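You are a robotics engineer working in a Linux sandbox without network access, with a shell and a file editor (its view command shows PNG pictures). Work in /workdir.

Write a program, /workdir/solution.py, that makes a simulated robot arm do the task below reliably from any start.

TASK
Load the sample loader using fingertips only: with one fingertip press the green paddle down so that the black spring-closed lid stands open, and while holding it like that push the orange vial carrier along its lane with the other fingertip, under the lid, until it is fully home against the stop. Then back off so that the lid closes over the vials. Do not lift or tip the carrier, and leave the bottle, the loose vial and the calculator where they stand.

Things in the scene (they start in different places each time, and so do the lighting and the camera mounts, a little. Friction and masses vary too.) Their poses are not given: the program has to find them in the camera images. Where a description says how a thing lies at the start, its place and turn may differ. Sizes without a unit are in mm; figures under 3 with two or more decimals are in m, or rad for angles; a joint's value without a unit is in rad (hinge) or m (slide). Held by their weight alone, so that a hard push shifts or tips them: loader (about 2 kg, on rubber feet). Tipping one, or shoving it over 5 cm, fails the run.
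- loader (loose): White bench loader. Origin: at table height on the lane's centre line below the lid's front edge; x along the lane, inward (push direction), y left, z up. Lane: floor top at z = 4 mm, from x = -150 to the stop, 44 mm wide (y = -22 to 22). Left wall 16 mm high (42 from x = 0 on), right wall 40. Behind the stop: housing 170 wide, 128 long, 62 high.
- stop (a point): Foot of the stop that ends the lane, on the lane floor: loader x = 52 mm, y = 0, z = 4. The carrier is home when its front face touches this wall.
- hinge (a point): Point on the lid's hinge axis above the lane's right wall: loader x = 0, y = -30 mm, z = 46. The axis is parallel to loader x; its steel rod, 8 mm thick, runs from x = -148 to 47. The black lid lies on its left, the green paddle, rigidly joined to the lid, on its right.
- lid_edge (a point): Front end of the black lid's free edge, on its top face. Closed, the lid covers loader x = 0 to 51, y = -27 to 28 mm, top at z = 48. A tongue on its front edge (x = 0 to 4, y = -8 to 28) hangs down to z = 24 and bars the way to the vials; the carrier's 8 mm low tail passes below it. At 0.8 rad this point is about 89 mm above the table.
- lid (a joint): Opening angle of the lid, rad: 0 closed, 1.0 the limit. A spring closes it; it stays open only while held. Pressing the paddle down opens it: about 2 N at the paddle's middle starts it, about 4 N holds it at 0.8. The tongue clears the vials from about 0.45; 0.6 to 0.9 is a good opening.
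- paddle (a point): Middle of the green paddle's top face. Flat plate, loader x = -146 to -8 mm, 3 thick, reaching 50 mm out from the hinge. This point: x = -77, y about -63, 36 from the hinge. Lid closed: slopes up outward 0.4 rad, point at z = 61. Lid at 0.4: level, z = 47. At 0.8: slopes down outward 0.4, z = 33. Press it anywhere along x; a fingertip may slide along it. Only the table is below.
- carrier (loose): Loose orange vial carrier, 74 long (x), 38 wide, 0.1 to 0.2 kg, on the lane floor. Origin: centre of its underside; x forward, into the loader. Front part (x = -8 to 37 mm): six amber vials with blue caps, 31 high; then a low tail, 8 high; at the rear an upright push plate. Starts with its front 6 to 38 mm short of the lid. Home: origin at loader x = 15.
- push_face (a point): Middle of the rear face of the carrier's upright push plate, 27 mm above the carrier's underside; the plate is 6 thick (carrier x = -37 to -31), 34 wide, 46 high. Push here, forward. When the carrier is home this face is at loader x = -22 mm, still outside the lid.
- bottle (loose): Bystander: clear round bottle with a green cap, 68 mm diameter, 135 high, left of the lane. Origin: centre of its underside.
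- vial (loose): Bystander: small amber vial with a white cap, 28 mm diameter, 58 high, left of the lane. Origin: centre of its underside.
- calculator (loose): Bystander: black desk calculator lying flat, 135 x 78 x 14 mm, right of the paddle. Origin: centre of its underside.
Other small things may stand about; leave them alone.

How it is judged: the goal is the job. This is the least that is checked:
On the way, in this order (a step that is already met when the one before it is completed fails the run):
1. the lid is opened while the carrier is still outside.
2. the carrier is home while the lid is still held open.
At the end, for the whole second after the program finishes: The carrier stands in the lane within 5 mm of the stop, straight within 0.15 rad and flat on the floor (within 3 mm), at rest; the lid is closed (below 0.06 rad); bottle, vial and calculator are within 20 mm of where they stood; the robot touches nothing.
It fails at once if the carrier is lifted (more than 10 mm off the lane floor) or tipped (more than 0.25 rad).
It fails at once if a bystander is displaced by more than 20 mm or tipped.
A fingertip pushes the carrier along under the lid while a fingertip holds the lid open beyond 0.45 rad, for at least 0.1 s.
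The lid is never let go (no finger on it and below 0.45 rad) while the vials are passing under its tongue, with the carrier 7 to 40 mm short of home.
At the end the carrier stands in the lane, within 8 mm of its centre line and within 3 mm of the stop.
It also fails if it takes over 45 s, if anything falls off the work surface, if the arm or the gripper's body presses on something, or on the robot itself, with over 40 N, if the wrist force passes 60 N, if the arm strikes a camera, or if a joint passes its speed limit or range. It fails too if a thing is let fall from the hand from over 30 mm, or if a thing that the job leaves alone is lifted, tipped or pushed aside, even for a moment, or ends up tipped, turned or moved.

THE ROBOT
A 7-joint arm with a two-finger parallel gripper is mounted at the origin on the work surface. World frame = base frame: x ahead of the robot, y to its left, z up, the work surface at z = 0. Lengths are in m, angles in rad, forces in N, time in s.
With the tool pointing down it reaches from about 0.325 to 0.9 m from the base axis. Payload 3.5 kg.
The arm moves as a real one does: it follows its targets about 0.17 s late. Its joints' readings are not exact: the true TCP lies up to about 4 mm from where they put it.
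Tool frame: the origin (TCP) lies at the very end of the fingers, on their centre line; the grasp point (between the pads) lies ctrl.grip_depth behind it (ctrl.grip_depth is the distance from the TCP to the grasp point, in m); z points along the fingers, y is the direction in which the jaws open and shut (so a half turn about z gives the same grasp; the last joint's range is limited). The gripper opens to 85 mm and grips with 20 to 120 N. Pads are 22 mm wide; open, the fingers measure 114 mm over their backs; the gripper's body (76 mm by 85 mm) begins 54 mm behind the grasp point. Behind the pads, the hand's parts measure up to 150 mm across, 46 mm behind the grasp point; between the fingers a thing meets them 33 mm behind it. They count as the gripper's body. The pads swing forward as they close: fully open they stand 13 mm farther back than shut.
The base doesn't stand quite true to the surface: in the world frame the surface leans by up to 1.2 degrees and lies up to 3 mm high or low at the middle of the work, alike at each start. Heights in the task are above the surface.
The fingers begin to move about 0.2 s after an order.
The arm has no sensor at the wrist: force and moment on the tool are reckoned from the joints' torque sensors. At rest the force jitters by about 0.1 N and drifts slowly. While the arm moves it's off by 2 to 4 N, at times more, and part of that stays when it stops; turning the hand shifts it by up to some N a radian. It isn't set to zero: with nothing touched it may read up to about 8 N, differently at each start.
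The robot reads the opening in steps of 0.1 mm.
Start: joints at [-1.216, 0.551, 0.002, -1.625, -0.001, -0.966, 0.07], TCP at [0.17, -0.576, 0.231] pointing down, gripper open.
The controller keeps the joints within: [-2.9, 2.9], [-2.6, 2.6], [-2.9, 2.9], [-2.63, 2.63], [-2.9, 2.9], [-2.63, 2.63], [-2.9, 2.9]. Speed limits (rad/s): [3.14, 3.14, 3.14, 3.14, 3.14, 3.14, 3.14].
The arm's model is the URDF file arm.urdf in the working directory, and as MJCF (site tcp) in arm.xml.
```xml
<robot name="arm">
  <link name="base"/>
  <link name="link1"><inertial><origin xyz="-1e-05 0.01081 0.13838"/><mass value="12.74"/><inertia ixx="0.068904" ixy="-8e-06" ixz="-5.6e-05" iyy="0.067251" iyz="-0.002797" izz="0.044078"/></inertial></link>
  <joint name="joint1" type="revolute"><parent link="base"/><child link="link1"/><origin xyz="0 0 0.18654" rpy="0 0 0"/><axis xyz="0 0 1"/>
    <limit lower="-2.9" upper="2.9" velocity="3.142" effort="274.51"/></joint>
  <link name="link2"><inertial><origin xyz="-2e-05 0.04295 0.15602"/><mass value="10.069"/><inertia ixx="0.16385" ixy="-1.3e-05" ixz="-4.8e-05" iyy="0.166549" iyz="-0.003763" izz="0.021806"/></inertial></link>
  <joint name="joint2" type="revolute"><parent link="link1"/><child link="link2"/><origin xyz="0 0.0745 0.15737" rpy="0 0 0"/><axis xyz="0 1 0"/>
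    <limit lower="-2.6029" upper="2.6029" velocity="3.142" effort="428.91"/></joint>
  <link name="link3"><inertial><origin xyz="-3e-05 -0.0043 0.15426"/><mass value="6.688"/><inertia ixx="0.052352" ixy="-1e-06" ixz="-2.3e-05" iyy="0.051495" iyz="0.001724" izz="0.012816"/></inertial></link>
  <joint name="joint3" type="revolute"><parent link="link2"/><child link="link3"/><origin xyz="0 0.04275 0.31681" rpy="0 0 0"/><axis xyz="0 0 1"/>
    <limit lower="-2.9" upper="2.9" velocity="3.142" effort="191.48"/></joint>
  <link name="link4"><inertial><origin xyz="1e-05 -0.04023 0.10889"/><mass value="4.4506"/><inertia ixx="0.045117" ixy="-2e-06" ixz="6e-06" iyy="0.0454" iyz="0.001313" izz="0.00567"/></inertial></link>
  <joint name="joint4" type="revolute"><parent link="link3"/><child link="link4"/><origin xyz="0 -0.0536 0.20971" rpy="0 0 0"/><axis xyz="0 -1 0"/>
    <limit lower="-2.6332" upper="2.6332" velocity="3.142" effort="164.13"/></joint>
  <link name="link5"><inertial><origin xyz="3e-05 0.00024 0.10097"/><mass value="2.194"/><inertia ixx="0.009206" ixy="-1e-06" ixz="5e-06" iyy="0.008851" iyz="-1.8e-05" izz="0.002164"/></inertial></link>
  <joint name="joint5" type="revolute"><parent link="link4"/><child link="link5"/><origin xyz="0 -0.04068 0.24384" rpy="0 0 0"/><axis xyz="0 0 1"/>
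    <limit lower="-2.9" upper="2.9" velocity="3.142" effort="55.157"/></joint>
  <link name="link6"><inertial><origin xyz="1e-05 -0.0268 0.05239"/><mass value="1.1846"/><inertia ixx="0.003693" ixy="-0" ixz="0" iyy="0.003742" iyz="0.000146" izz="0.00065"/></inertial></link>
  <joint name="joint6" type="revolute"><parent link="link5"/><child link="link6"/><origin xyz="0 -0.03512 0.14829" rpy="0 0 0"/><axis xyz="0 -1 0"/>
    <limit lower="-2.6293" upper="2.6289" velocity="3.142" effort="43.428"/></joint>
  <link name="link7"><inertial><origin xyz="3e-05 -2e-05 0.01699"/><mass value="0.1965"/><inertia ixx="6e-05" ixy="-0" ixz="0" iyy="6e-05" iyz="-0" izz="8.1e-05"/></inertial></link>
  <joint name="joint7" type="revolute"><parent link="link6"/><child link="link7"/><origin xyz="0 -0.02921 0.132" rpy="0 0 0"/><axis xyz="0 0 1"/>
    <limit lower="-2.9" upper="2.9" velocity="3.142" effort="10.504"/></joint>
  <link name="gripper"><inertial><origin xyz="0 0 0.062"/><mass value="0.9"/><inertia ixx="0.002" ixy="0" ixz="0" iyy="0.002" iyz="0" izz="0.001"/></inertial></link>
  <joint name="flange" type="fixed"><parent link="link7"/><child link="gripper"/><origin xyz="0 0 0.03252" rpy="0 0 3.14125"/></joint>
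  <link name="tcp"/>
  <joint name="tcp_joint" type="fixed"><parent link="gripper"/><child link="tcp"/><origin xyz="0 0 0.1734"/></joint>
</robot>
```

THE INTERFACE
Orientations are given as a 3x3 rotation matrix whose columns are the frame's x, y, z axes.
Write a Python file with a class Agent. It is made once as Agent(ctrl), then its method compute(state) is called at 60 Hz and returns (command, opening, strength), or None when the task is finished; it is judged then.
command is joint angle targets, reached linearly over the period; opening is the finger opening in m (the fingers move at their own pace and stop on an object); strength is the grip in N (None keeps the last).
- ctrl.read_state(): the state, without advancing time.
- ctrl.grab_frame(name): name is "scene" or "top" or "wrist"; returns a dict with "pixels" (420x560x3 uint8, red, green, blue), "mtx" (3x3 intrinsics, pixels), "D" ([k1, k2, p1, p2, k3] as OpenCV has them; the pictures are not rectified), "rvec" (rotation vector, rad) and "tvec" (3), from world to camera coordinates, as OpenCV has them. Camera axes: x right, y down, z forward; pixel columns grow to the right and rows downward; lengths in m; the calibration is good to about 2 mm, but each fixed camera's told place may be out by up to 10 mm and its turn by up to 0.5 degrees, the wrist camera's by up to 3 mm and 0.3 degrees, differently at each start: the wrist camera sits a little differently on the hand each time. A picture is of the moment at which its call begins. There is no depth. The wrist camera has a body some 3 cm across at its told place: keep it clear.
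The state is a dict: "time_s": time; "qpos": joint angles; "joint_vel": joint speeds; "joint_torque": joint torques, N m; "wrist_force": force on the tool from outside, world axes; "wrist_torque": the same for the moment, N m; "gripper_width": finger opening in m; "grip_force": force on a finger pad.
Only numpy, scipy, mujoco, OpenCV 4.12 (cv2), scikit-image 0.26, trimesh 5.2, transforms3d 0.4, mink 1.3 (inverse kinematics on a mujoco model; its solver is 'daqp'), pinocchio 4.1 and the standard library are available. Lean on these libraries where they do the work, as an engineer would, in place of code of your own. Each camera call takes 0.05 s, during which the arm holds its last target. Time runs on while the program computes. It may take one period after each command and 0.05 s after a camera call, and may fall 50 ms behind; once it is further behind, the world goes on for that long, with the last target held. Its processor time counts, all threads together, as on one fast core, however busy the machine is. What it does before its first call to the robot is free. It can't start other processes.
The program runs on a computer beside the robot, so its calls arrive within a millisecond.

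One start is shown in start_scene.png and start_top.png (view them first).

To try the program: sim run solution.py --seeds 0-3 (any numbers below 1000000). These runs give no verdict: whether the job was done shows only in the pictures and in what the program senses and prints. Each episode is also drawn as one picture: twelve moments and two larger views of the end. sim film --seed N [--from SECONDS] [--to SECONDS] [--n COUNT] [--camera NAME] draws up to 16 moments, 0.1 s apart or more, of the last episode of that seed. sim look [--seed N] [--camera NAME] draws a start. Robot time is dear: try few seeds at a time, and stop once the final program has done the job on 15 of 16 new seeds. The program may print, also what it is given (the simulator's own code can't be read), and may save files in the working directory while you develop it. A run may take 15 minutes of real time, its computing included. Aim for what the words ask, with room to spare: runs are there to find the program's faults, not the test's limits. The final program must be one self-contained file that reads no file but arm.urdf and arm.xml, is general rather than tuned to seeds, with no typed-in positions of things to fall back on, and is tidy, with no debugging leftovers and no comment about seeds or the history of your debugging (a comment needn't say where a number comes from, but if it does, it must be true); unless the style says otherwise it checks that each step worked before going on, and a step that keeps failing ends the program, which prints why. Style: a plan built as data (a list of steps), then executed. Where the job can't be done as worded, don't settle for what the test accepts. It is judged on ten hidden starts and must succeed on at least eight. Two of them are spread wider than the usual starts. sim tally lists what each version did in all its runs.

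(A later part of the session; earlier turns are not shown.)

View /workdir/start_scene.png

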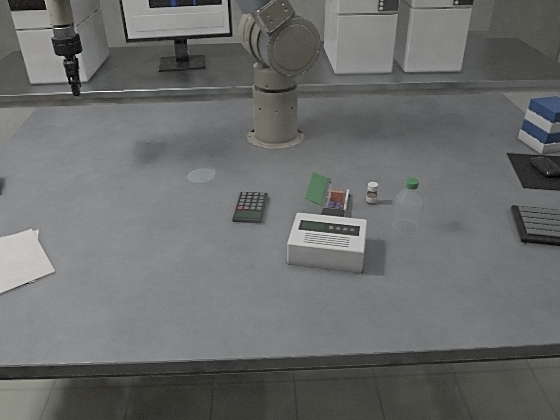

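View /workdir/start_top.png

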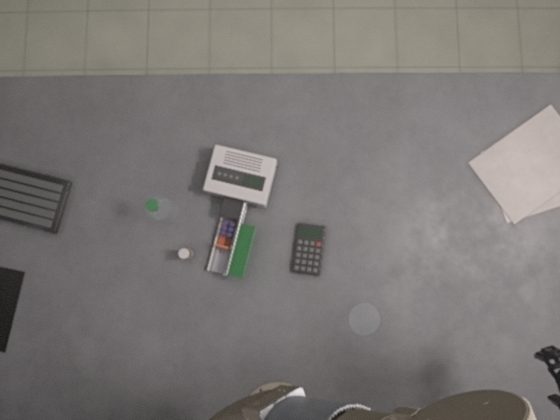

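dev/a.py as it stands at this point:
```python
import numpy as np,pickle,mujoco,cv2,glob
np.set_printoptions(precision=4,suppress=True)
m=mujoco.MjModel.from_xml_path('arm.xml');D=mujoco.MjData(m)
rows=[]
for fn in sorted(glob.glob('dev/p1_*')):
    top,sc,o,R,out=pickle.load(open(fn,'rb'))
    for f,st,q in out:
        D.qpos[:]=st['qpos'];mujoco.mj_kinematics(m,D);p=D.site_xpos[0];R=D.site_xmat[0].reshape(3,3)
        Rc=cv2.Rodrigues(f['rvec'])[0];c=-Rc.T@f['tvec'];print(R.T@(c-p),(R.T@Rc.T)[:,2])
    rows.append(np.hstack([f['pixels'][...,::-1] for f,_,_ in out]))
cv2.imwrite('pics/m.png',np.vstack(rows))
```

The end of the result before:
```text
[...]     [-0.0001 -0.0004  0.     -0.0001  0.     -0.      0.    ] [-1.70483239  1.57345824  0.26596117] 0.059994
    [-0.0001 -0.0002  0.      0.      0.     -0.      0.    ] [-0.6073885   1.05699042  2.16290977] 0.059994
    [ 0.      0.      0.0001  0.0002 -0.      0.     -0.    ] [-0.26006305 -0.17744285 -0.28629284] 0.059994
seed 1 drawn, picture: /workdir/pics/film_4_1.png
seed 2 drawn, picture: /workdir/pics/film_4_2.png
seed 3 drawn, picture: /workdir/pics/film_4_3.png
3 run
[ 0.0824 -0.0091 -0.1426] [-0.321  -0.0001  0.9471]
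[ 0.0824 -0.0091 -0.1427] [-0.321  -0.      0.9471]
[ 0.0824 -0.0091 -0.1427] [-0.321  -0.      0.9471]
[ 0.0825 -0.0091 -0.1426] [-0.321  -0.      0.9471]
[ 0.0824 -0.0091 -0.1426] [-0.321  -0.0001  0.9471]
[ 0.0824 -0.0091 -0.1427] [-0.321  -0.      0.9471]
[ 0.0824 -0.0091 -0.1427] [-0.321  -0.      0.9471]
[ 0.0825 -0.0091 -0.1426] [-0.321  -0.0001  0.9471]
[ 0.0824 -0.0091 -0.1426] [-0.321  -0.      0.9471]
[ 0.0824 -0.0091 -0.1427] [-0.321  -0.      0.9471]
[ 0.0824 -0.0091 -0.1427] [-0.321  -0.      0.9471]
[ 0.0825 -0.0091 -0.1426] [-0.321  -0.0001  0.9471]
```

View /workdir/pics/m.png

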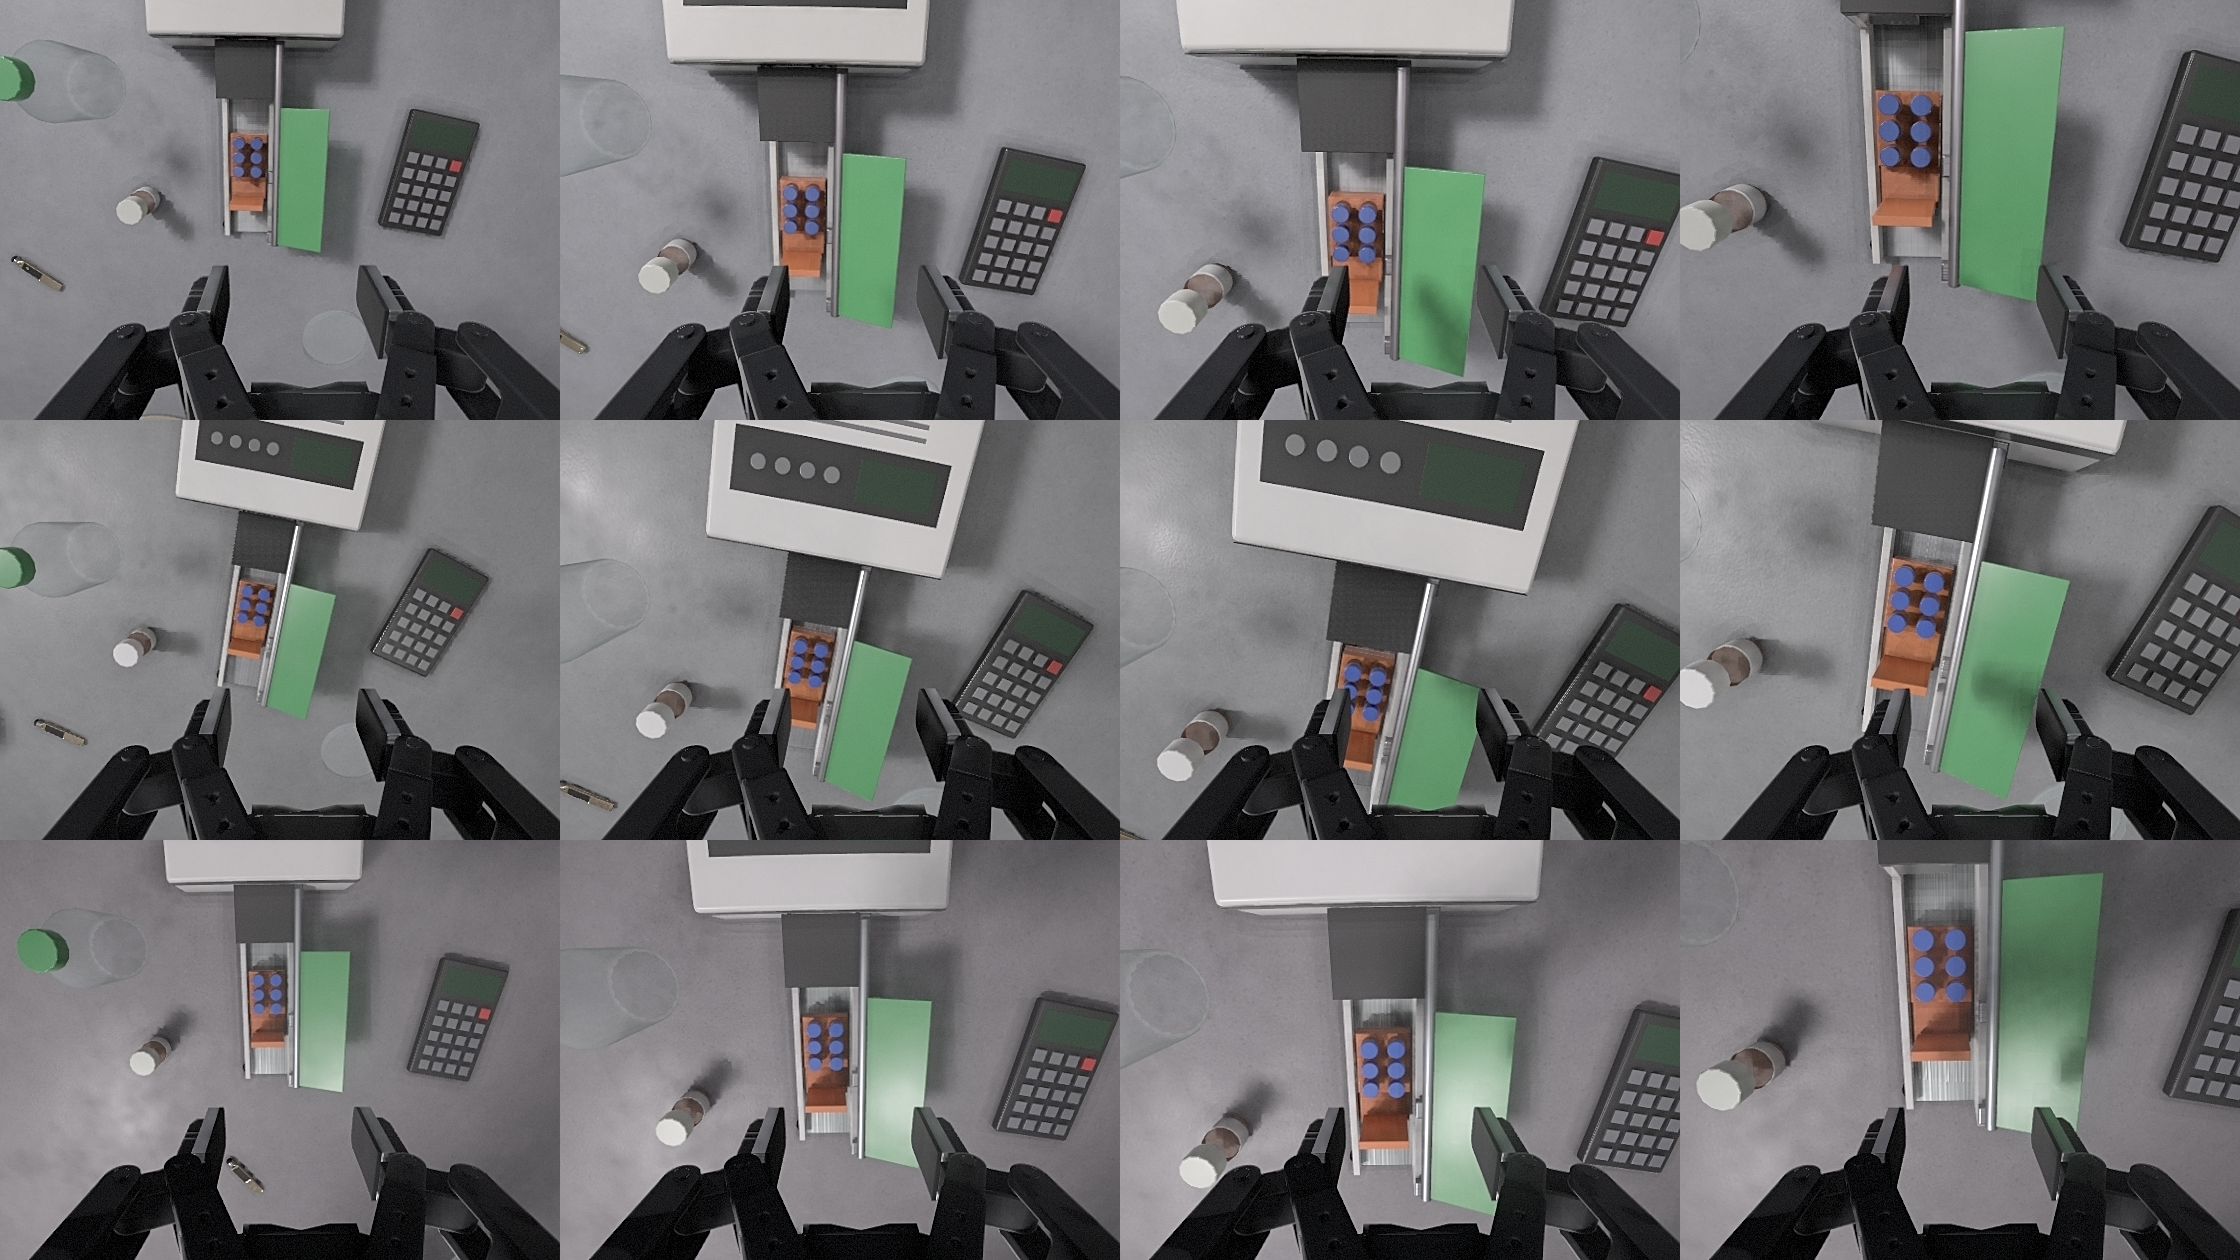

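```bash
cd /workdir; cat > dev/a.py <<'E'
import numpy as np,pickle,cv2,glob
rows=[]
def ch(p):
    r,g,b=np.float32(p).transpose(2,0,1)
    return np.clip(np.dstack([0*r,(g-np.maximum(r,b))*4,(r-np.maximum(g,b))*3]),0,255).astype('uint8')
for fn in sorted(glob.glob('dev/p1_*')):
    top,sc,o,R,out=pickle.load(open(fn,'rb'))
    rows.append(np.hstack([ch(f['pixels']) for f in (top,out[0][0],out[1][0],out[3][0])]))
cv2.imwrite('pics/m.png',np.vstack(rows))
cv2.imwrite('pics/m2.png',cv2.resize(out[3][0]['pixels'][:330,150:470,::-1],None,fx=4,fy=4,interpolation=cv2.INTER_CUBIC))
E
python3 dev/a.py
```

View /workdir/pics/m.png

View /workdir/pics/m2.png

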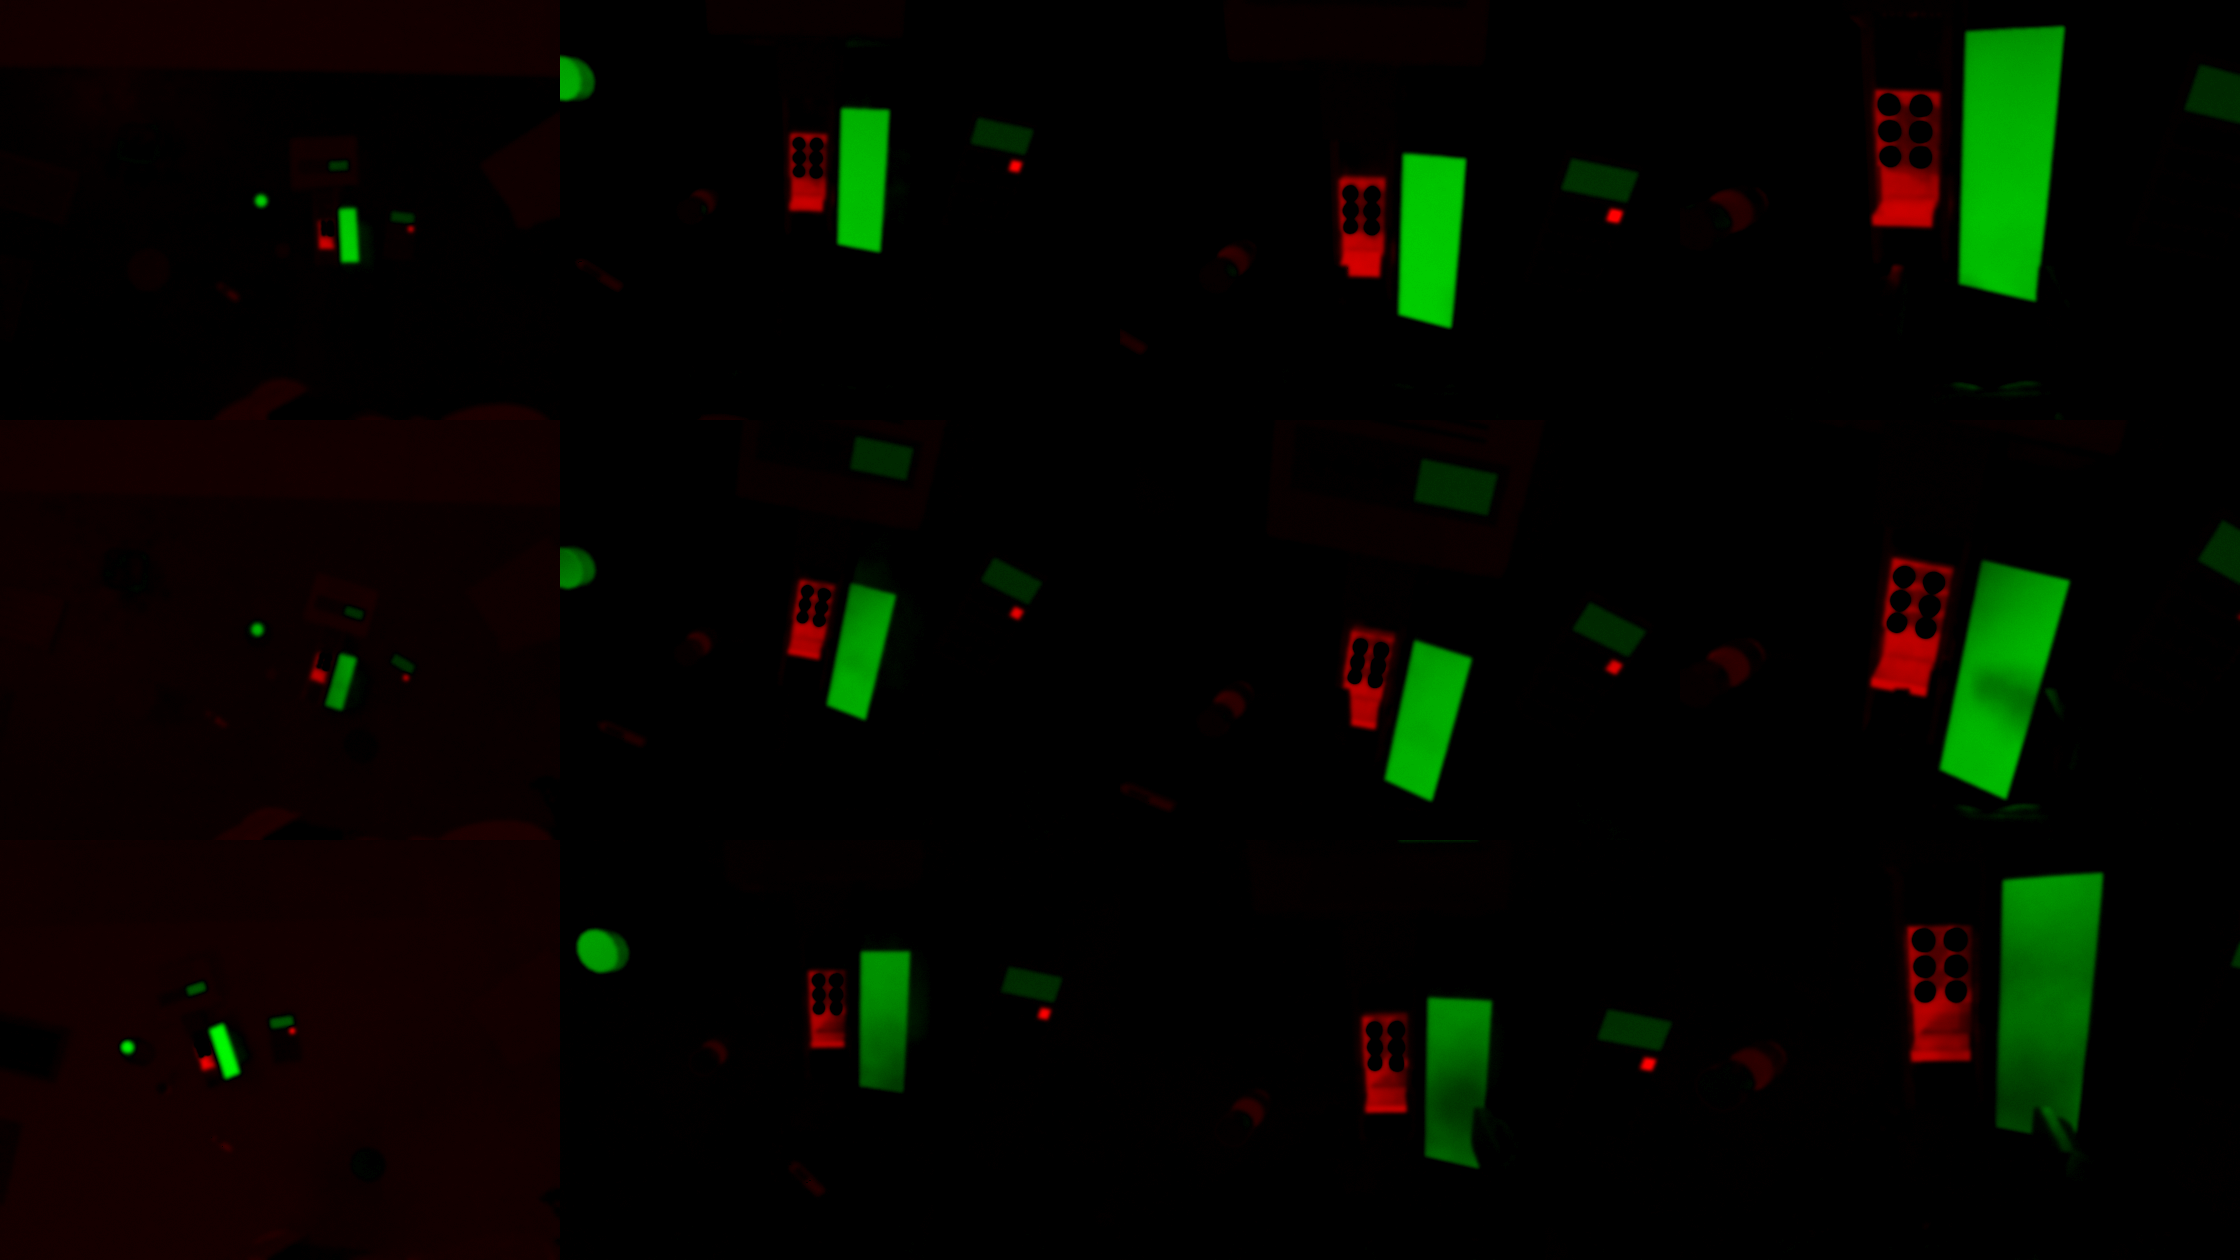

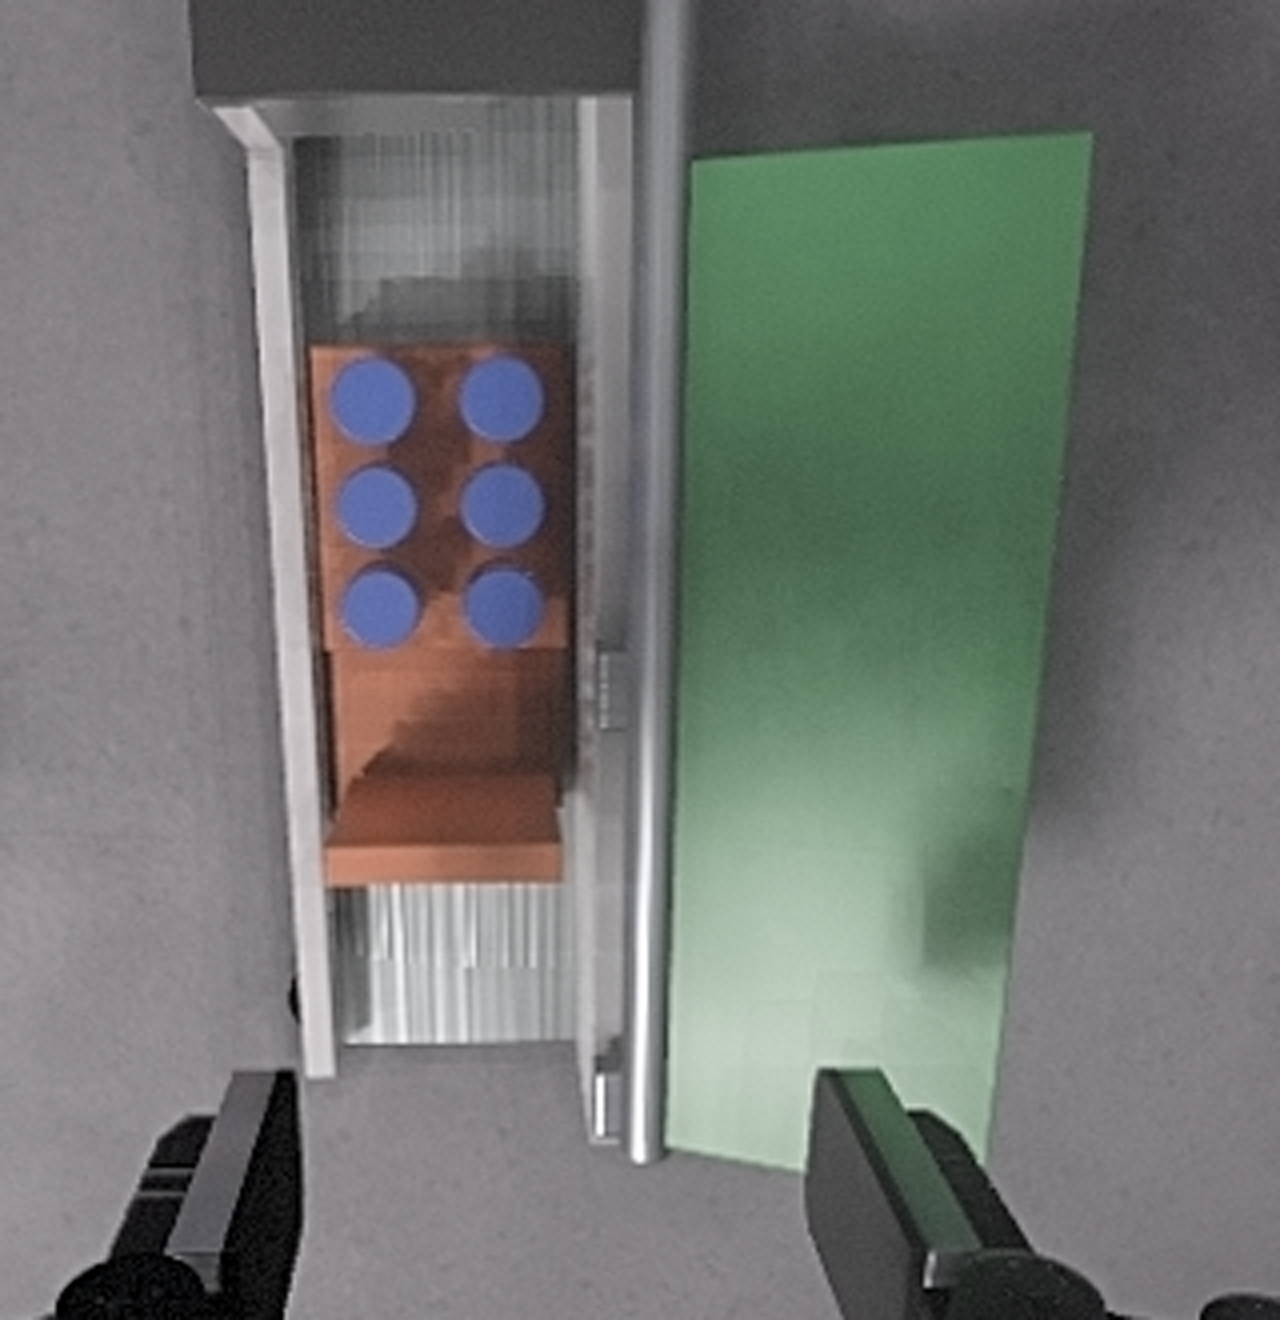

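```bash
cd /workdir; cat > solution.py <<'E'
"""Load the sample loader with two fingertips.

The hand points down with its jaws across the lane.  Lowering it puts the right
fingertip on the paddle, which opens the lid, and the left one in the lane behind
the carrier.  One straight stroke along the lane then pushes the carrier home while
the right fingertip slides along the paddle.

Lengths are in m, angles in rad, forces in N.  Places are in the loader's frame
unless they are said to be in the world's.
"""
from collections import namedtuple
from dataclasses import dataclass

import cv2
import mink
import mujoco
import numpy as np
from scipy.ndimage import gaussian_filter1d, map_coordinates
from scipy.optimize import least_squares
from scipy.spatial.transform import Rotation

# The loader and the carrier.
HINGE = np.array([0.0, -0.030, 0.046])
ROD_RADIUS = 0.004
PADDLE_REAR, PADDLE_FRONT = -0.146, -0.008
PADDLE_REACH = 0.050
PADDLE_HALF_THICKNESS = 0.0015
PADDLE_LEVEL = 0.4              # lid angle at which the paddle is level
PADDLE_MIDDLE = np.array([-0.077, -0.055, 0.058])   # of its visible face, lid closed
PLATE_TOP = 0.050               # height of the push plate's top edge
PLATE_HOME = -0.022             # x of the push face when the carrier is home

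# The hand.
RATE = 60
HAND_DOWN = np.diag([1.0, -1.0, -1.0])      # wrist camera ahead, jaws across the lane
OPENING = 0.060
PAD_HALF_WIDTH = 0.011
TIP_SETBACK = 0.005             # fingertips behind the TCP at this opening
PRESS_ARM = 0.033               # from the hinge to the right finger's inner face
HAND_Y = HINGE[1] - PRESS_ARM + OPENING / 2

# The job.
LID_TARGET = 0.75
LID_GOOD = (0.65, 0.85)         # accepted before the push
LID_SAFE = 0.55                 # least accepted during it
LID_CLOSED = 0.06
HOVER_HEIGHT = 0.080
PLATE_CLEARANCE = 0.011         # behind the push plate on the way down
CREEP_DISTANCE = 0.008          # last part of the stroke, done slowly
CREEP_SPEED = 0.005
OVERTRAVEL = 0.002
HOME_TOLERANCE = 0.002
SEAT_FORCE = 5.0
JAM_FORCE = 15.0


class StepFailed(Exception):
    """A step did not achieve what it is there for."""


def require(condition, why):
    if not condition:
        raise StepFailed(why)


@dataclass(frozen=True)
class Pose:
    """A frame's origin and axes in the world."""
    origin: np.ndarray
    axes: np.ndarray

    def to_world(self, points):
        return np.asarray(points) @ self.axes.T + self.origin

    def to_local(self, points):
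        return (np.asarray(points) - self.origin) @ self.axes

    def nudged(self, shift, turn):
        """This pose shifted along its own axes and turned about the paddle's middle."""
        axes = self.axes @ Rotation.from_rotvec(turn).as_matrix()
        return Pose(self.to_world(PADDLE_MIDDLE + shift) - axes @ PADDLE_MIDDLE, axes)


# ------------------------------------------------------------------ vision

class View:
    """A calibrated picture, as greenness and orangeness, which glare changes little."""

    def __init__(self, frame):
        red, green, blue = np.float32(frame["pixels"]).transpose(2, 0, 1)
        self.green = green - np.maximum(red, blue)
        self.orange = red - np.maximum(green, blue)
        self.mtx, self.distortion = frame["mtx"], np.float64(frame["D"])
        axes = cv2.Rodrigues(np.float64(frame["rvec"]))[0].T
        self.camera = Pose(-axes @ np.ravel(frame["tvec"]), axes)

    def project(self, points):
        """Pixels (column, row) of world points."""
        local = self.camera.to_local(points)
        pixels = cv2.projectPoints(local.reshape(-1, 3), np.zeros(3), np.zeros(3),
                                   self.mtx, self.distortion)[0]
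        return pixels.reshape(local.shape[:-1] + (2,))

    def unproject(self, mask, height):
        """World x, y of a mask's pixels, taken to lie at the given height."""
        pixels = np.float64(np.argwhere(mask)[:, None, ::-1])
        flat = cv2.undistortPoints(pixels, self.mtx, self.distortion)[:, 0]
        rays = np.c_[flat, np.ones(len(flat))] @ self.camera.axes.T
        eye = self.camera.origin
        return eye[:2] + rays[:, :2] * (height - eye[2]) / rays[:, 2:]


def sample(image, pixels):
    return map_coordinates(image, [pixels[..., 1], pixels[..., 0]], order=1, mode="nearest")


def spot_loader(view):
    """Rough pose of the loader: a paddle-sized green patch with orange on its left."""
    require((view.orange > 35).any(), "no orange carrier in view")
    orange = view.unproject(view.orange > 35, PLATE_TOP / 2)
    size = np.array([PADDLE_FRONT - PADDLE_REAR, PADDLE_REACH - 2 * ROD_RADIUS])
    candidates = []
    for level in (10, 16, 24, 34):
        mask = np.uint8(cv2.GaussianBlur(view.green, (0, 0), 0.8) > level)
        count, labels, stats, _ = cv2.connectedComponentsWithStats(mask)
        for label in range(1, count):
            if stats[label, cv2.CC_STAT_AREA] < 150:
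                continue
            patch = view.unproject(labels == label, PADDLE_MIDDLE[2])
            middle = patch.mean(axis=0)
            variances, directions = np.linalg.eigh(np.cov(patch.T))
            misfit = np.abs(np.log(np.sqrt(12 * variances[::-1]) / size)) @ [1.0, 0.5]
            for along in (directions[:, 1], -directions[:, 1]):
                ahead, left = ((orange - middle) @ [[along[0], -along[1]], [along[1], along[0]]]).T
                if np.sum((np.abs(ahead) < 0.09) & (np.abs(left - 0.055) < 0.03)) >= 15:
                    candidates.append((misfit, np.arctan2(along[1], along[0]), *middle))
    require(candidates and min(candidates)[0] < 0.4, "no green paddle beside an orange carrier")
    _, yaw, x, y = min(candidates)
    axes = Rotation.from_euler("z", yaw).as_matrix()
    return Pose(np.array([x, y, PADDLE_MIDDLE[2]]) - axes @ PADDLE_MIDDLE, axes)


def paddle_outline(lid, eye):
    """Points on the paddle's outline as seen from `eye`, and the outward direction at each."""
    slope = PADDLE_LEVEL - lid
    along = np.array([1.0, 0.0, 0.0])
    out = np.array([0.0, -np.cos(slope), np.sin(slope)])
    up = np.array([0.0, np.sin(slope), np.cos(slope)])
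    length = np.linspace(PADDLE_REAR + 0.005, PADDLE_FRONT - 0.005, 30)[:, None] * along
    width = np.linspace(0.009, PADDLE_REACH - 0.004, 16)[:, None] * out
    points, normals = [], []
    for edge, normal in ((length + PADDLE_REACH * out, out),
                         (width + PADDLE_FRONT * along, along),
                         (width + PADDLE_REAR * along, -along)):
        side_in_view = (eye - HINGE - edge[0]) @ normal > 0
        points.append(HINGE + edge + PADDLE_HALF_THICKNESS * (-up if side_in_view else up))
        normals.append(np.tile(normal, (len(edge), 1)))
    points.append(HINGE + length + ROD_RADIUS * out + PADDLE_HALF_THICKNESS * up)
    normals.append(np.tile(-out, (len(length), 1)))
    return np.vstack(points), np.vstack(normals)


def outline_pixels(view, loader, lid):
    """The paddle's outline in the picture, with unit outward normals."""
    points, outward = paddle_outline(lid, loader.to_local(view.camera.origin))
    tangent = np.where(np.abs(outward[:, :1]) > 0.5, outward[0], [1.0, 0.0, 0.0])
    pixels, ahead, outside = view.project(loader.to_world(
        [points, points + 0.001 * tangent, points + 0.001 * outward]))
    normals = (ahead - pixels)[:, ::-1] * [1, -1]
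    normals *= np.sign(np.sum(normals * (outside - pixels), axis=1, keepdims=True))
    return pixels, normals / np.linalg.norm(normals, axis=1, keepdims=True)


def find_green_edges(view, pixels, normals, reach):
    """Where green ends along each normal, within `reach` pixels, and whether it does."""
    offsets = np.arange(-reach, reach + 0.1, 0.2)
    profiles = sample(view.green, pixels[:, None] + offsets[:, None] * normals[:, None])
    drop = -gaussian_filter1d(profiles, 5, axis=1, order=1, mode="nearest") / 0.2
    edges = pixels + offsets[drop.argmax(axis=1), None] * normals
    return edges, drop.max(axis=1) > 2.5


def fit_paddle(views, loader, lid, slack, reaches):
    """Fit the paddle's outline to the views; return the loader's pose and the lid's angle.

    `slack` is how far the guess may be out: three shifts, three turns, the lid's angle.
    """
    slack = np.array(slack)

    def model(params):
        change = params * slack
        return loader.nudged(change[:3], change[3:6]), lid + change[6]

    def errors(params, matches):
        pose, angle = model(params)
        return np.concatenate([
            np.sum((outline_pixels(view, pose, angle)[0] - edges) * normals, axis=1)[found]
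            for view, normals, edges, found in matches])

    params = np.zeros(7)
    for reach in reaches:
        matches = []
        for view in views:
            pixels, normals = outline_pixels(view, *model(params))
            matches.append((view, normals, *find_green_edges(view, pixels, normals, reach)))
        params = least_squares(lambda p: np.r_[errors(p, matches), p], params,
                               loss="cauchy", f_scale=reach / 6, max_nfev=12).x
    share = np.sum(np.abs(errors(params, matches)) < 1.5) / (len(views) * len(pixels))
    require(share > 0.4, f"only {share:.0%} of the paddle's outline matches the picture")
    return model(params)


def fit_loader(views, guess):
    """Pose of the loader, from views with the lid closed."""
    return fit_paddle(views, guess, 0.0, [0.03, 0.03, 0.02, 0.01, 0.01, 0.2, 0.0], (14, 7, 4))[0]


def fit_lid(view, loader):
    """The loader's pose, corrected for any small shift, and the lid's angle."""
    def contrast(lid):
        pixels, normals = outline_pixels(view, loader, lid)
        return np.sum(sample(view.green, pixels - 3 * normals) - sample(view.green, pixels + 3 * normals))

    lid = max(np.linspace(0.0, 1.0, 26), key=contrast)
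    return fit_paddle([view], loader, lid, [0.002, 0.002, 0.0002, 0.0, 0.0, 0.005, 0.3], (8, 4))


def find_push_face(view, loader):
    """x of the push face: the rear end of the orange, for a camera ahead of the plate."""
    step = 0.0002
    xs = np.arange(-0.145, -0.005, step)
    ends = []
    for y in np.linspace(-0.012, 0.012, 13):
        line = loader.to_world(np.c_[xs, np.full((len(xs), 2), (y, PLATE_TOP))])
        profile = sample(view.orange, view.project(line))
        inside = np.flatnonzero(profile > max(20, 0.4 * profile.max()))
        if len(inside) * step > 0.003:
            rise = gaussian_filter1d(profile, 4, order=1)
            ends.append(xs[np.argmax(rise * (np.abs(xs - xs[inside[0]]) < 0.003))])
    require(len(ends) >= 6, "the carrier's push plate is not in view")
    return float(np.median(ends))


# ------------------------------------------------------------------ motion

class Arm:
    """Joint targets for tool paths.  A move is a generator that yields once a period."""

    def __init__(self):
        model = mujoco.MjModel.from_xml_path("arm.xml")
        self.configuration = mink.Configuration(model)
        self.tool_task = mink.FrameTask("tcp", "site", position_cost=1.0, orientation_cost=0.5)
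        self.elbow_task = mink.PostureTask(model, cost=[0, 0, 0.01, 0, 0, 0, 0])
        self.elbow_task.set_target(np.zeros(model.nq))
        self.state = None

    def sense(self, state):
        if self.state is None:
            self.configuration.update(np.array(state["qpos"]))
        self.state = state

    @property
    def command(self):
        return self.configuration.q

    @property
    def force(self):
        return np.array(self.state["wrist_force"])

    @property
    def tool(self):
        """Commanded pose of the TCP."""
        frame = self.configuration.get_transform_frame_to_world("tcp", "site")
        return Pose(frame.translation(), frame.rotation().as_matrix())

    def aim(self, origin, axes):
        self.tool_task.set_target(
            mink.SE3.from_rotation_and_translation(mink.SO3.from_matrix(axes), origin))
        for _ in range(2):
            velocity = mink.solve_ik(self.configuration, [self.tool_task, self.elbow_task],
                                     1 / RATE, "daqp", damping=1e-6)
            self.configuration.integrate_inplace(velocity, 1 / RATE)
        require(np.linalg.norm(self.tool.origin - origin) < 0.002, "the path is out of reach")

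    def wait(self, seconds=0.35):
        for _ in range(round(seconds * RATE)):
            yield

    def move(self, goal, speed, around_base=False):
        """Go smoothly to `goal`, straight or in an arc about the base; stop if blocked."""
        start, force = self.tool, self.force
        turn = Rotation.from_matrix(goal.axes @ start.axes.T).as_rotvec()
        seconds = max(0.5, np.linalg.norm(goal.origin - start.origin) / speed,
                      np.linalg.norm(turn) / 0.7)
        ends = np.array([start.origin, goal.origin])
        if around_base:
            ends[:, :2] = np.c_[np.hypot(*ends.T[:2]), np.arctan2(ends[:, 1], ends[:, 0])]
        for t in np.linspace(0, 1, round(seconds * RATE) + 1)[1:]:
            done = t ** 3 * (10 - 15 * t + 6 * t * t)
            point = ends[0] + done * (ends[1] - ends[0])
            if around_base:
                point[:2] = point[0] * np.cos(point[1]), point[0] * np.sin(point[1])
            self.aim(point, Rotation.from_rotvec(done * turn).as_matrix() @ start.axes)
            yield
            require(around_base or np.linalg.norm(self.force - force) < JAM_FORCE,
                    "the hand met an obstacle")
        yield from self.wait()

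    def creep(self, direction, distance):
        """Go slowly along `direction` until something resists or `distance` is covered."""
        start, resistance = self.tool, []
        for travel in np.arange(0, distance, CREEP_SPEED / RATE):
            self.aim(start.origin + travel * direction, start.axes)
            yield
            resistance.append(-self.force @ direction)
            sliding = np.median(resistance[-RATE:])
            if len(resistance) > RATE / 2 and np.mean(resistance[-3:]) > sliding + SEAT_FORCE:
                break
        yield from self.wait()


# ------------------------------------------------------------------ the job

def tip_height(lid):
    """Height of the fingertips at which they hold the lid at the given angle."""
    droop = lid - PADDLE_LEVEL
    return HINGE[2] + PADDLE_HALF_THICKNESS / np.cos(droop) - PRESS_ARM * np.tan(droop)


# A step acts, then checks the result; both are repeated until the check passes.
Step = namedtuple("Step", "name act check tries", defaults=(3,))


class Agent:
    def __init__(self, ctrl):
        self.ctrl = ctrl
        self.arm = Arm()
        self.loader = None          # pose in the world
        self.lid = None             # angle
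        self.push_face = None       # x
        self.overview = None
        self.press_height = tip_height(LID_TARGET)
        self.plan = [
            Step("find the loader", self.arm.wait, self.check_loader_seen),
            Step("go above the loader", self.go_above, self.check_loader_below),
            Step("look closely", self.go_close, self.check_carrier_outside),
            Step("line up behind the carrier", self.line_up, self.check_hand_ready),
            Step("press the paddle", self.press, self.check_lid_open, tries=4),
            Step("push the carrier under the lid", self.push, self.check_nearly_home),
            Step("seat the carrier", self.seat, self.check_home),
            Step("back off", self.back_off, self.check_loaded),
        ]
        self.run = self.execute()

    def compute(self, state):
        self.arm.sense(state)
        try:
            next(self.run)
        except StopIteration:
            return None
        return self.arm.command, OPENING, None

    def execute(self):
        for step in self.plan:
            for _ in range(step.tries):
                try:
                    yield from step.act()
                    step.check()
                    break
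                except StepFailed as failure:
                    reason = failure
                    print(f"{step.name}: {reason}")
                    yield from self.arm.wait()
            else:
                print(f"Giving up: could not {step.name}: {reason}")
                yield from self.withdraw()
                return
        print(f"Loaded: carrier {self.gap * 1000:.1f} mm from the stop, lid at {self.lid:.2f} rad")

    def withdraw(self):
        """After a failure, take the fingers off the loader if they are down there."""
        if self.loader is not None and self.tips[2] < HOVER_HEIGHT:
            try:
                yield from self.back_off()
            except StepFailed as failure:
                print(f"Could not back off: {failure}")

    @property
    def tips(self):
        """Commanded place of the point midway between the fingertips."""
        return self.loader.to_local(self.arm.tool.origin) + [0, 0, TIP_SETBACK]

    @property
    def gap(self):
        """How far the carrier was short of home when last seen."""
        return PLATE_HOME - self.push_face

    def move_tips(self, x, z, speed, around_base=False):
        goal = Pose(self.loader.to_world([x, HAND_Y, z - TIP_SETBACK]), self.loader.axes @ HAND_DOWN)
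        return self.arm.move(goal, speed, around_base)

    def look(self, camera="wrist"):
        return View(self.ctrl.grab_frame(camera))

    def observe(self):
        view = self.look()
        self.loader, self.lid = fit_lid(view, self.loader)
        self.push_face = find_push_face(view, self.loader)

    # Actions.

    def go_above(self):
        yield from self.move_tips(-0.09, 0.23, 0.3, around_base=True)

    def go_close(self):
        yield from self.move_tips(-0.115, 0.115, 0.1)

    def line_up(self):
        x = self.push_face - PAD_HALF_WIDTH - PLATE_CLEARANCE
        yield from self.move_tips(x, HOVER_HEIGHT, 0.06)

    def press(self):
        yield from self.move_tips(self.tips[0], self.press_height, 0.025)

    def push(self):
        x = PLATE_HOME - CREEP_DISTANCE - PAD_HALF_WIDTH
        yield from self.move_tips(x, self.press_height, 0.03)

    def seat(self):
        yield from self.arm.creep(self.loader.axes[:, 0], self.gap + OVERTRAVEL)

    def back_off(self):
        if self.tips[2] < HOVER_HEIGHT:
            x = self.tips[0] - 0.008
            yield from self.move_tips(x, self.tips[2], 0.015)
            yield from self.move_tips(x, HOVER_HEIGHT, 0.025)
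        yield from self.move_tips(-0.08, 0.125, 0.08)

    # Checks.

    def check_loader_seen(self):
        try:
            self.loader = spot_loader(self.look("top"))
        except StepFailed:
            self.loader = spot_loader(self.look("scene"))

    def check_loader_below(self):
        self.overview = self.look()
        self.loader = spot_loader(self.overview)
        self.loader = fit_loader([self.overview], self.loader)

    def check_carrier_outside(self):
        view = self.look()
        self.loader = fit_loader([self.overview, view], self.loader)
        self.push_face = find_push_face(view, self.loader)
        require(self.gap > 0.045, "the carrier is not outside the lid")

    def check_hand_ready(self):
        state = self.arm.state
        require(abs(state["gripper_width"] - OPENING) < 0.002, "the fingers are not at their opening")
        require(np.abs(state["qpos"] - self.arm.command).max() < 0.003, "the arm is not at its target")

    def check_lid_open(self):
        _, self.lid = fit_lid(self.look(), self.loader)
        if not LID_GOOD[0] < self.lid < LID_GOOD[1]:
            self.press_height += np.clip(tip_height(LID_TARGET) - tip_height(self.lid), -0.004, 0.004)
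            raise StepFailed(f"the lid stands at {self.lid:.2f} rad")

    def check_nearly_home(self):
        self.observe()
        require(self.lid > LID_SAFE, f"the lid sank to {self.lid:.2f} rad")
        require(self.gap < 2 * CREEP_DISTANCE, f"the carrier is {self.gap * 1000:.0f} mm short")

    def check_home(self):
        self.observe()
        require(self.lid > LID_SAFE, f"the lid sank to {self.lid:.2f} rad")
        require(self.gap < HOME_TOLERANCE, f"the carrier is {self.gap * 1000:.1f} mm short")

    def check_loaded(self):
        self.observe()
        require(self.lid < LID_CLOSED, f"the lid is still open by {self.lid:.2f} rad")
        require(self.gap < HOME_TOLERANCE, f"the carrier is {self.gap * 1000:.1f} mm short")
E
cat > dev/b.py <<'E'
import sys;sys.path.insert(0,'.')
from solution import *
import pickle,glob,time
np.set_printoptions(precision=4,suppress=True)
def s(p):return p.origin,Rotation.from_matrix(p.axes).as_euler('xyz')
for fn in sorted(glob.glob('dev/p1_*')):
    top,sc,o,R,out=pickle.load(open(fn,'rb'));V=[View(f) for f,_,_ in out]
    print(fn)
    for n,v in(('top',View(top)),('scene',View(sc)),('wr',V[0])):
        try: g=spot_loader(v);print(n,*s(g))
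        except StepFailed as e: print(n,e)
    t=time.time();L=fit_loader(V[:1],g);print(*s(L),time.time()-t)
    for v in V[1:]:
        l=fit_loader([V[0],v],L);print(*s(l),fit_lid(v,l)[1],find_push_face(v,l),find_push_face(V[0],l))
    for v in (V[0],V[3]):
        p,n=outline_pixels(v,l,0);e,f=find_green_edges(v,p,n,4);r=np.sum((e-p)*n,1)
        print([ (round(np.median(x),2),round(np.std(x),2)) for x in np.split(r,[30,46,62])],f.mean())
E
python3 dev/b.py
```

```text
dev/p1_5524.pkl
top [ 0.5565 -0.1091  0.    ] [0.     0.     0.0682]
scene [ 0.5689 -0.0977  0.    ] [0.     0.     0.1167]
wr [ 0.5554 -0.103   0.    ] [0.     0.     0.0754]
[ 0.5526 -0.1031  0.0034] [-0.0003  0.0018  0.0658] 0.06613826751708984
[ 0.5519 -0.1026  0.0014] [0.0171 0.0193 0.0638] -0.0011934637028172574 -0.10819999999999894 -0.10899999999999896
[ 0.5518 -0.102   0.0015] [0.0278 0.0234 0.0638] -0.004590797443050966 -0.10759999999999892 -0.10899999999999896
[ 0.5529 -0.102   0.0029] [ 0.0029 -0.0002  0.068 ] 0.001873950780215151 -0.10819999999999894 -0.10919999999999896
[(np.float64(1.0), np.float64(0.11)), (np.float64(-0.6), np.float64(0.11)), (np.float64(0.8), np.float64(0.09)), (np.float64(-0.8), np.float64(0.23))] 1.0
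[(np.float64(-0.2), np.float64(0.38)), (np.float64(0.2), np.float64(0.12)), (np.float64(-0.2), np.float64(0.11)), (np.float64(0.2), np.float64(0.23))] 1.0
dev/p1_5604.pkl
top [ 0.5289 -0.1392  0.    ] [ 0.      0.     -0.2792]
scene [ 0.5284 -0.125   0.    ] [ 0.      0.     -0.2119]
wr [ 0.5155 -0.1418 -0.    ] [ 0.      0.     -0.2697]
[ 0.5134 -0.1411  0.0018] [-0.0011  0.0029 -0.2798] 0.053069353103637695
[ 0.5128 -0.1408  0.0002] [-0.0015  0.0108 -0.2805] -0.003921763533696792 -0.09219999999999848 -0.09259999999999849
[ 0.5125 -0.1405 -0.0003] [ 0.0009  0.012  -0.2787] -0.019828974650870152 -0.09219999999999848 -0.09239999999999848
[ 0.5135 -0.1394  0.0008] [-0.0007  0.0091 -0.2778] -0.004808555407864027 -0.09199999999999847 -0.09259999999999849
[(np.float64(1.4), np.float64(0.18)), (np.float64(-0.1), np.float64(0.22)), (np.float64(0.0), np.float64(0.13)), (np.float64(-1.5), np.float64(0.17))] 1.0
[(np.float64(0.0), np.float64(0.12)), (np.float64(0.0), np.float64(0.19)), (np.float64(0.0), np.float64(0.14)), (np.float64(0.2), np.float64(0.15))] 1.0
dev/p1_6180.pkl
top [0.6161 0.2267 0.    ] [0.     0.     0.3071]
scene [0.6413 0.2118 0.    ] [0.    0.    0.317]
wr [0.6239 0.2148 0.    ] [0.     0.     0.3305]
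[0.6185 0.2137 0.0025] [ 0.0016 -0.0002  0.3266] 0.06328177452087402
[0.6178 0.2148 0.002 ] [0.0324 0.009  0.3227] -0.0028422934165504028 -0.10039999999999871 -0.10139999999999874
[0.6176 0.2146 0.0008] [0.0316 0.0146 0.3215] -0.006819595637595152 -0.10039999999999871 -0.10159999999999875
[ 0.6177  0.2144 -0.0001] [0.0026 0.01   0.3264] -0.002700755519223231 -0.10119999999999874 -0.10199999999999876
[(np.float64(1.4), np.float64(0.15)), (np.float64(-0.2), np.float64(0.09)), (np.float64(0.4), np.float64(0.21)), (np.float64(-0.9), np.float64(0.28))] 1.0
[(np.float64(-0.2), np.float64(0.31)), (np.float64(0.2), np.float64(0.09)), (np.float64(-0.2), np.float64(2.07)), (np.float64(0.5), np.float64(0.61))] 0.8913043478260869
```

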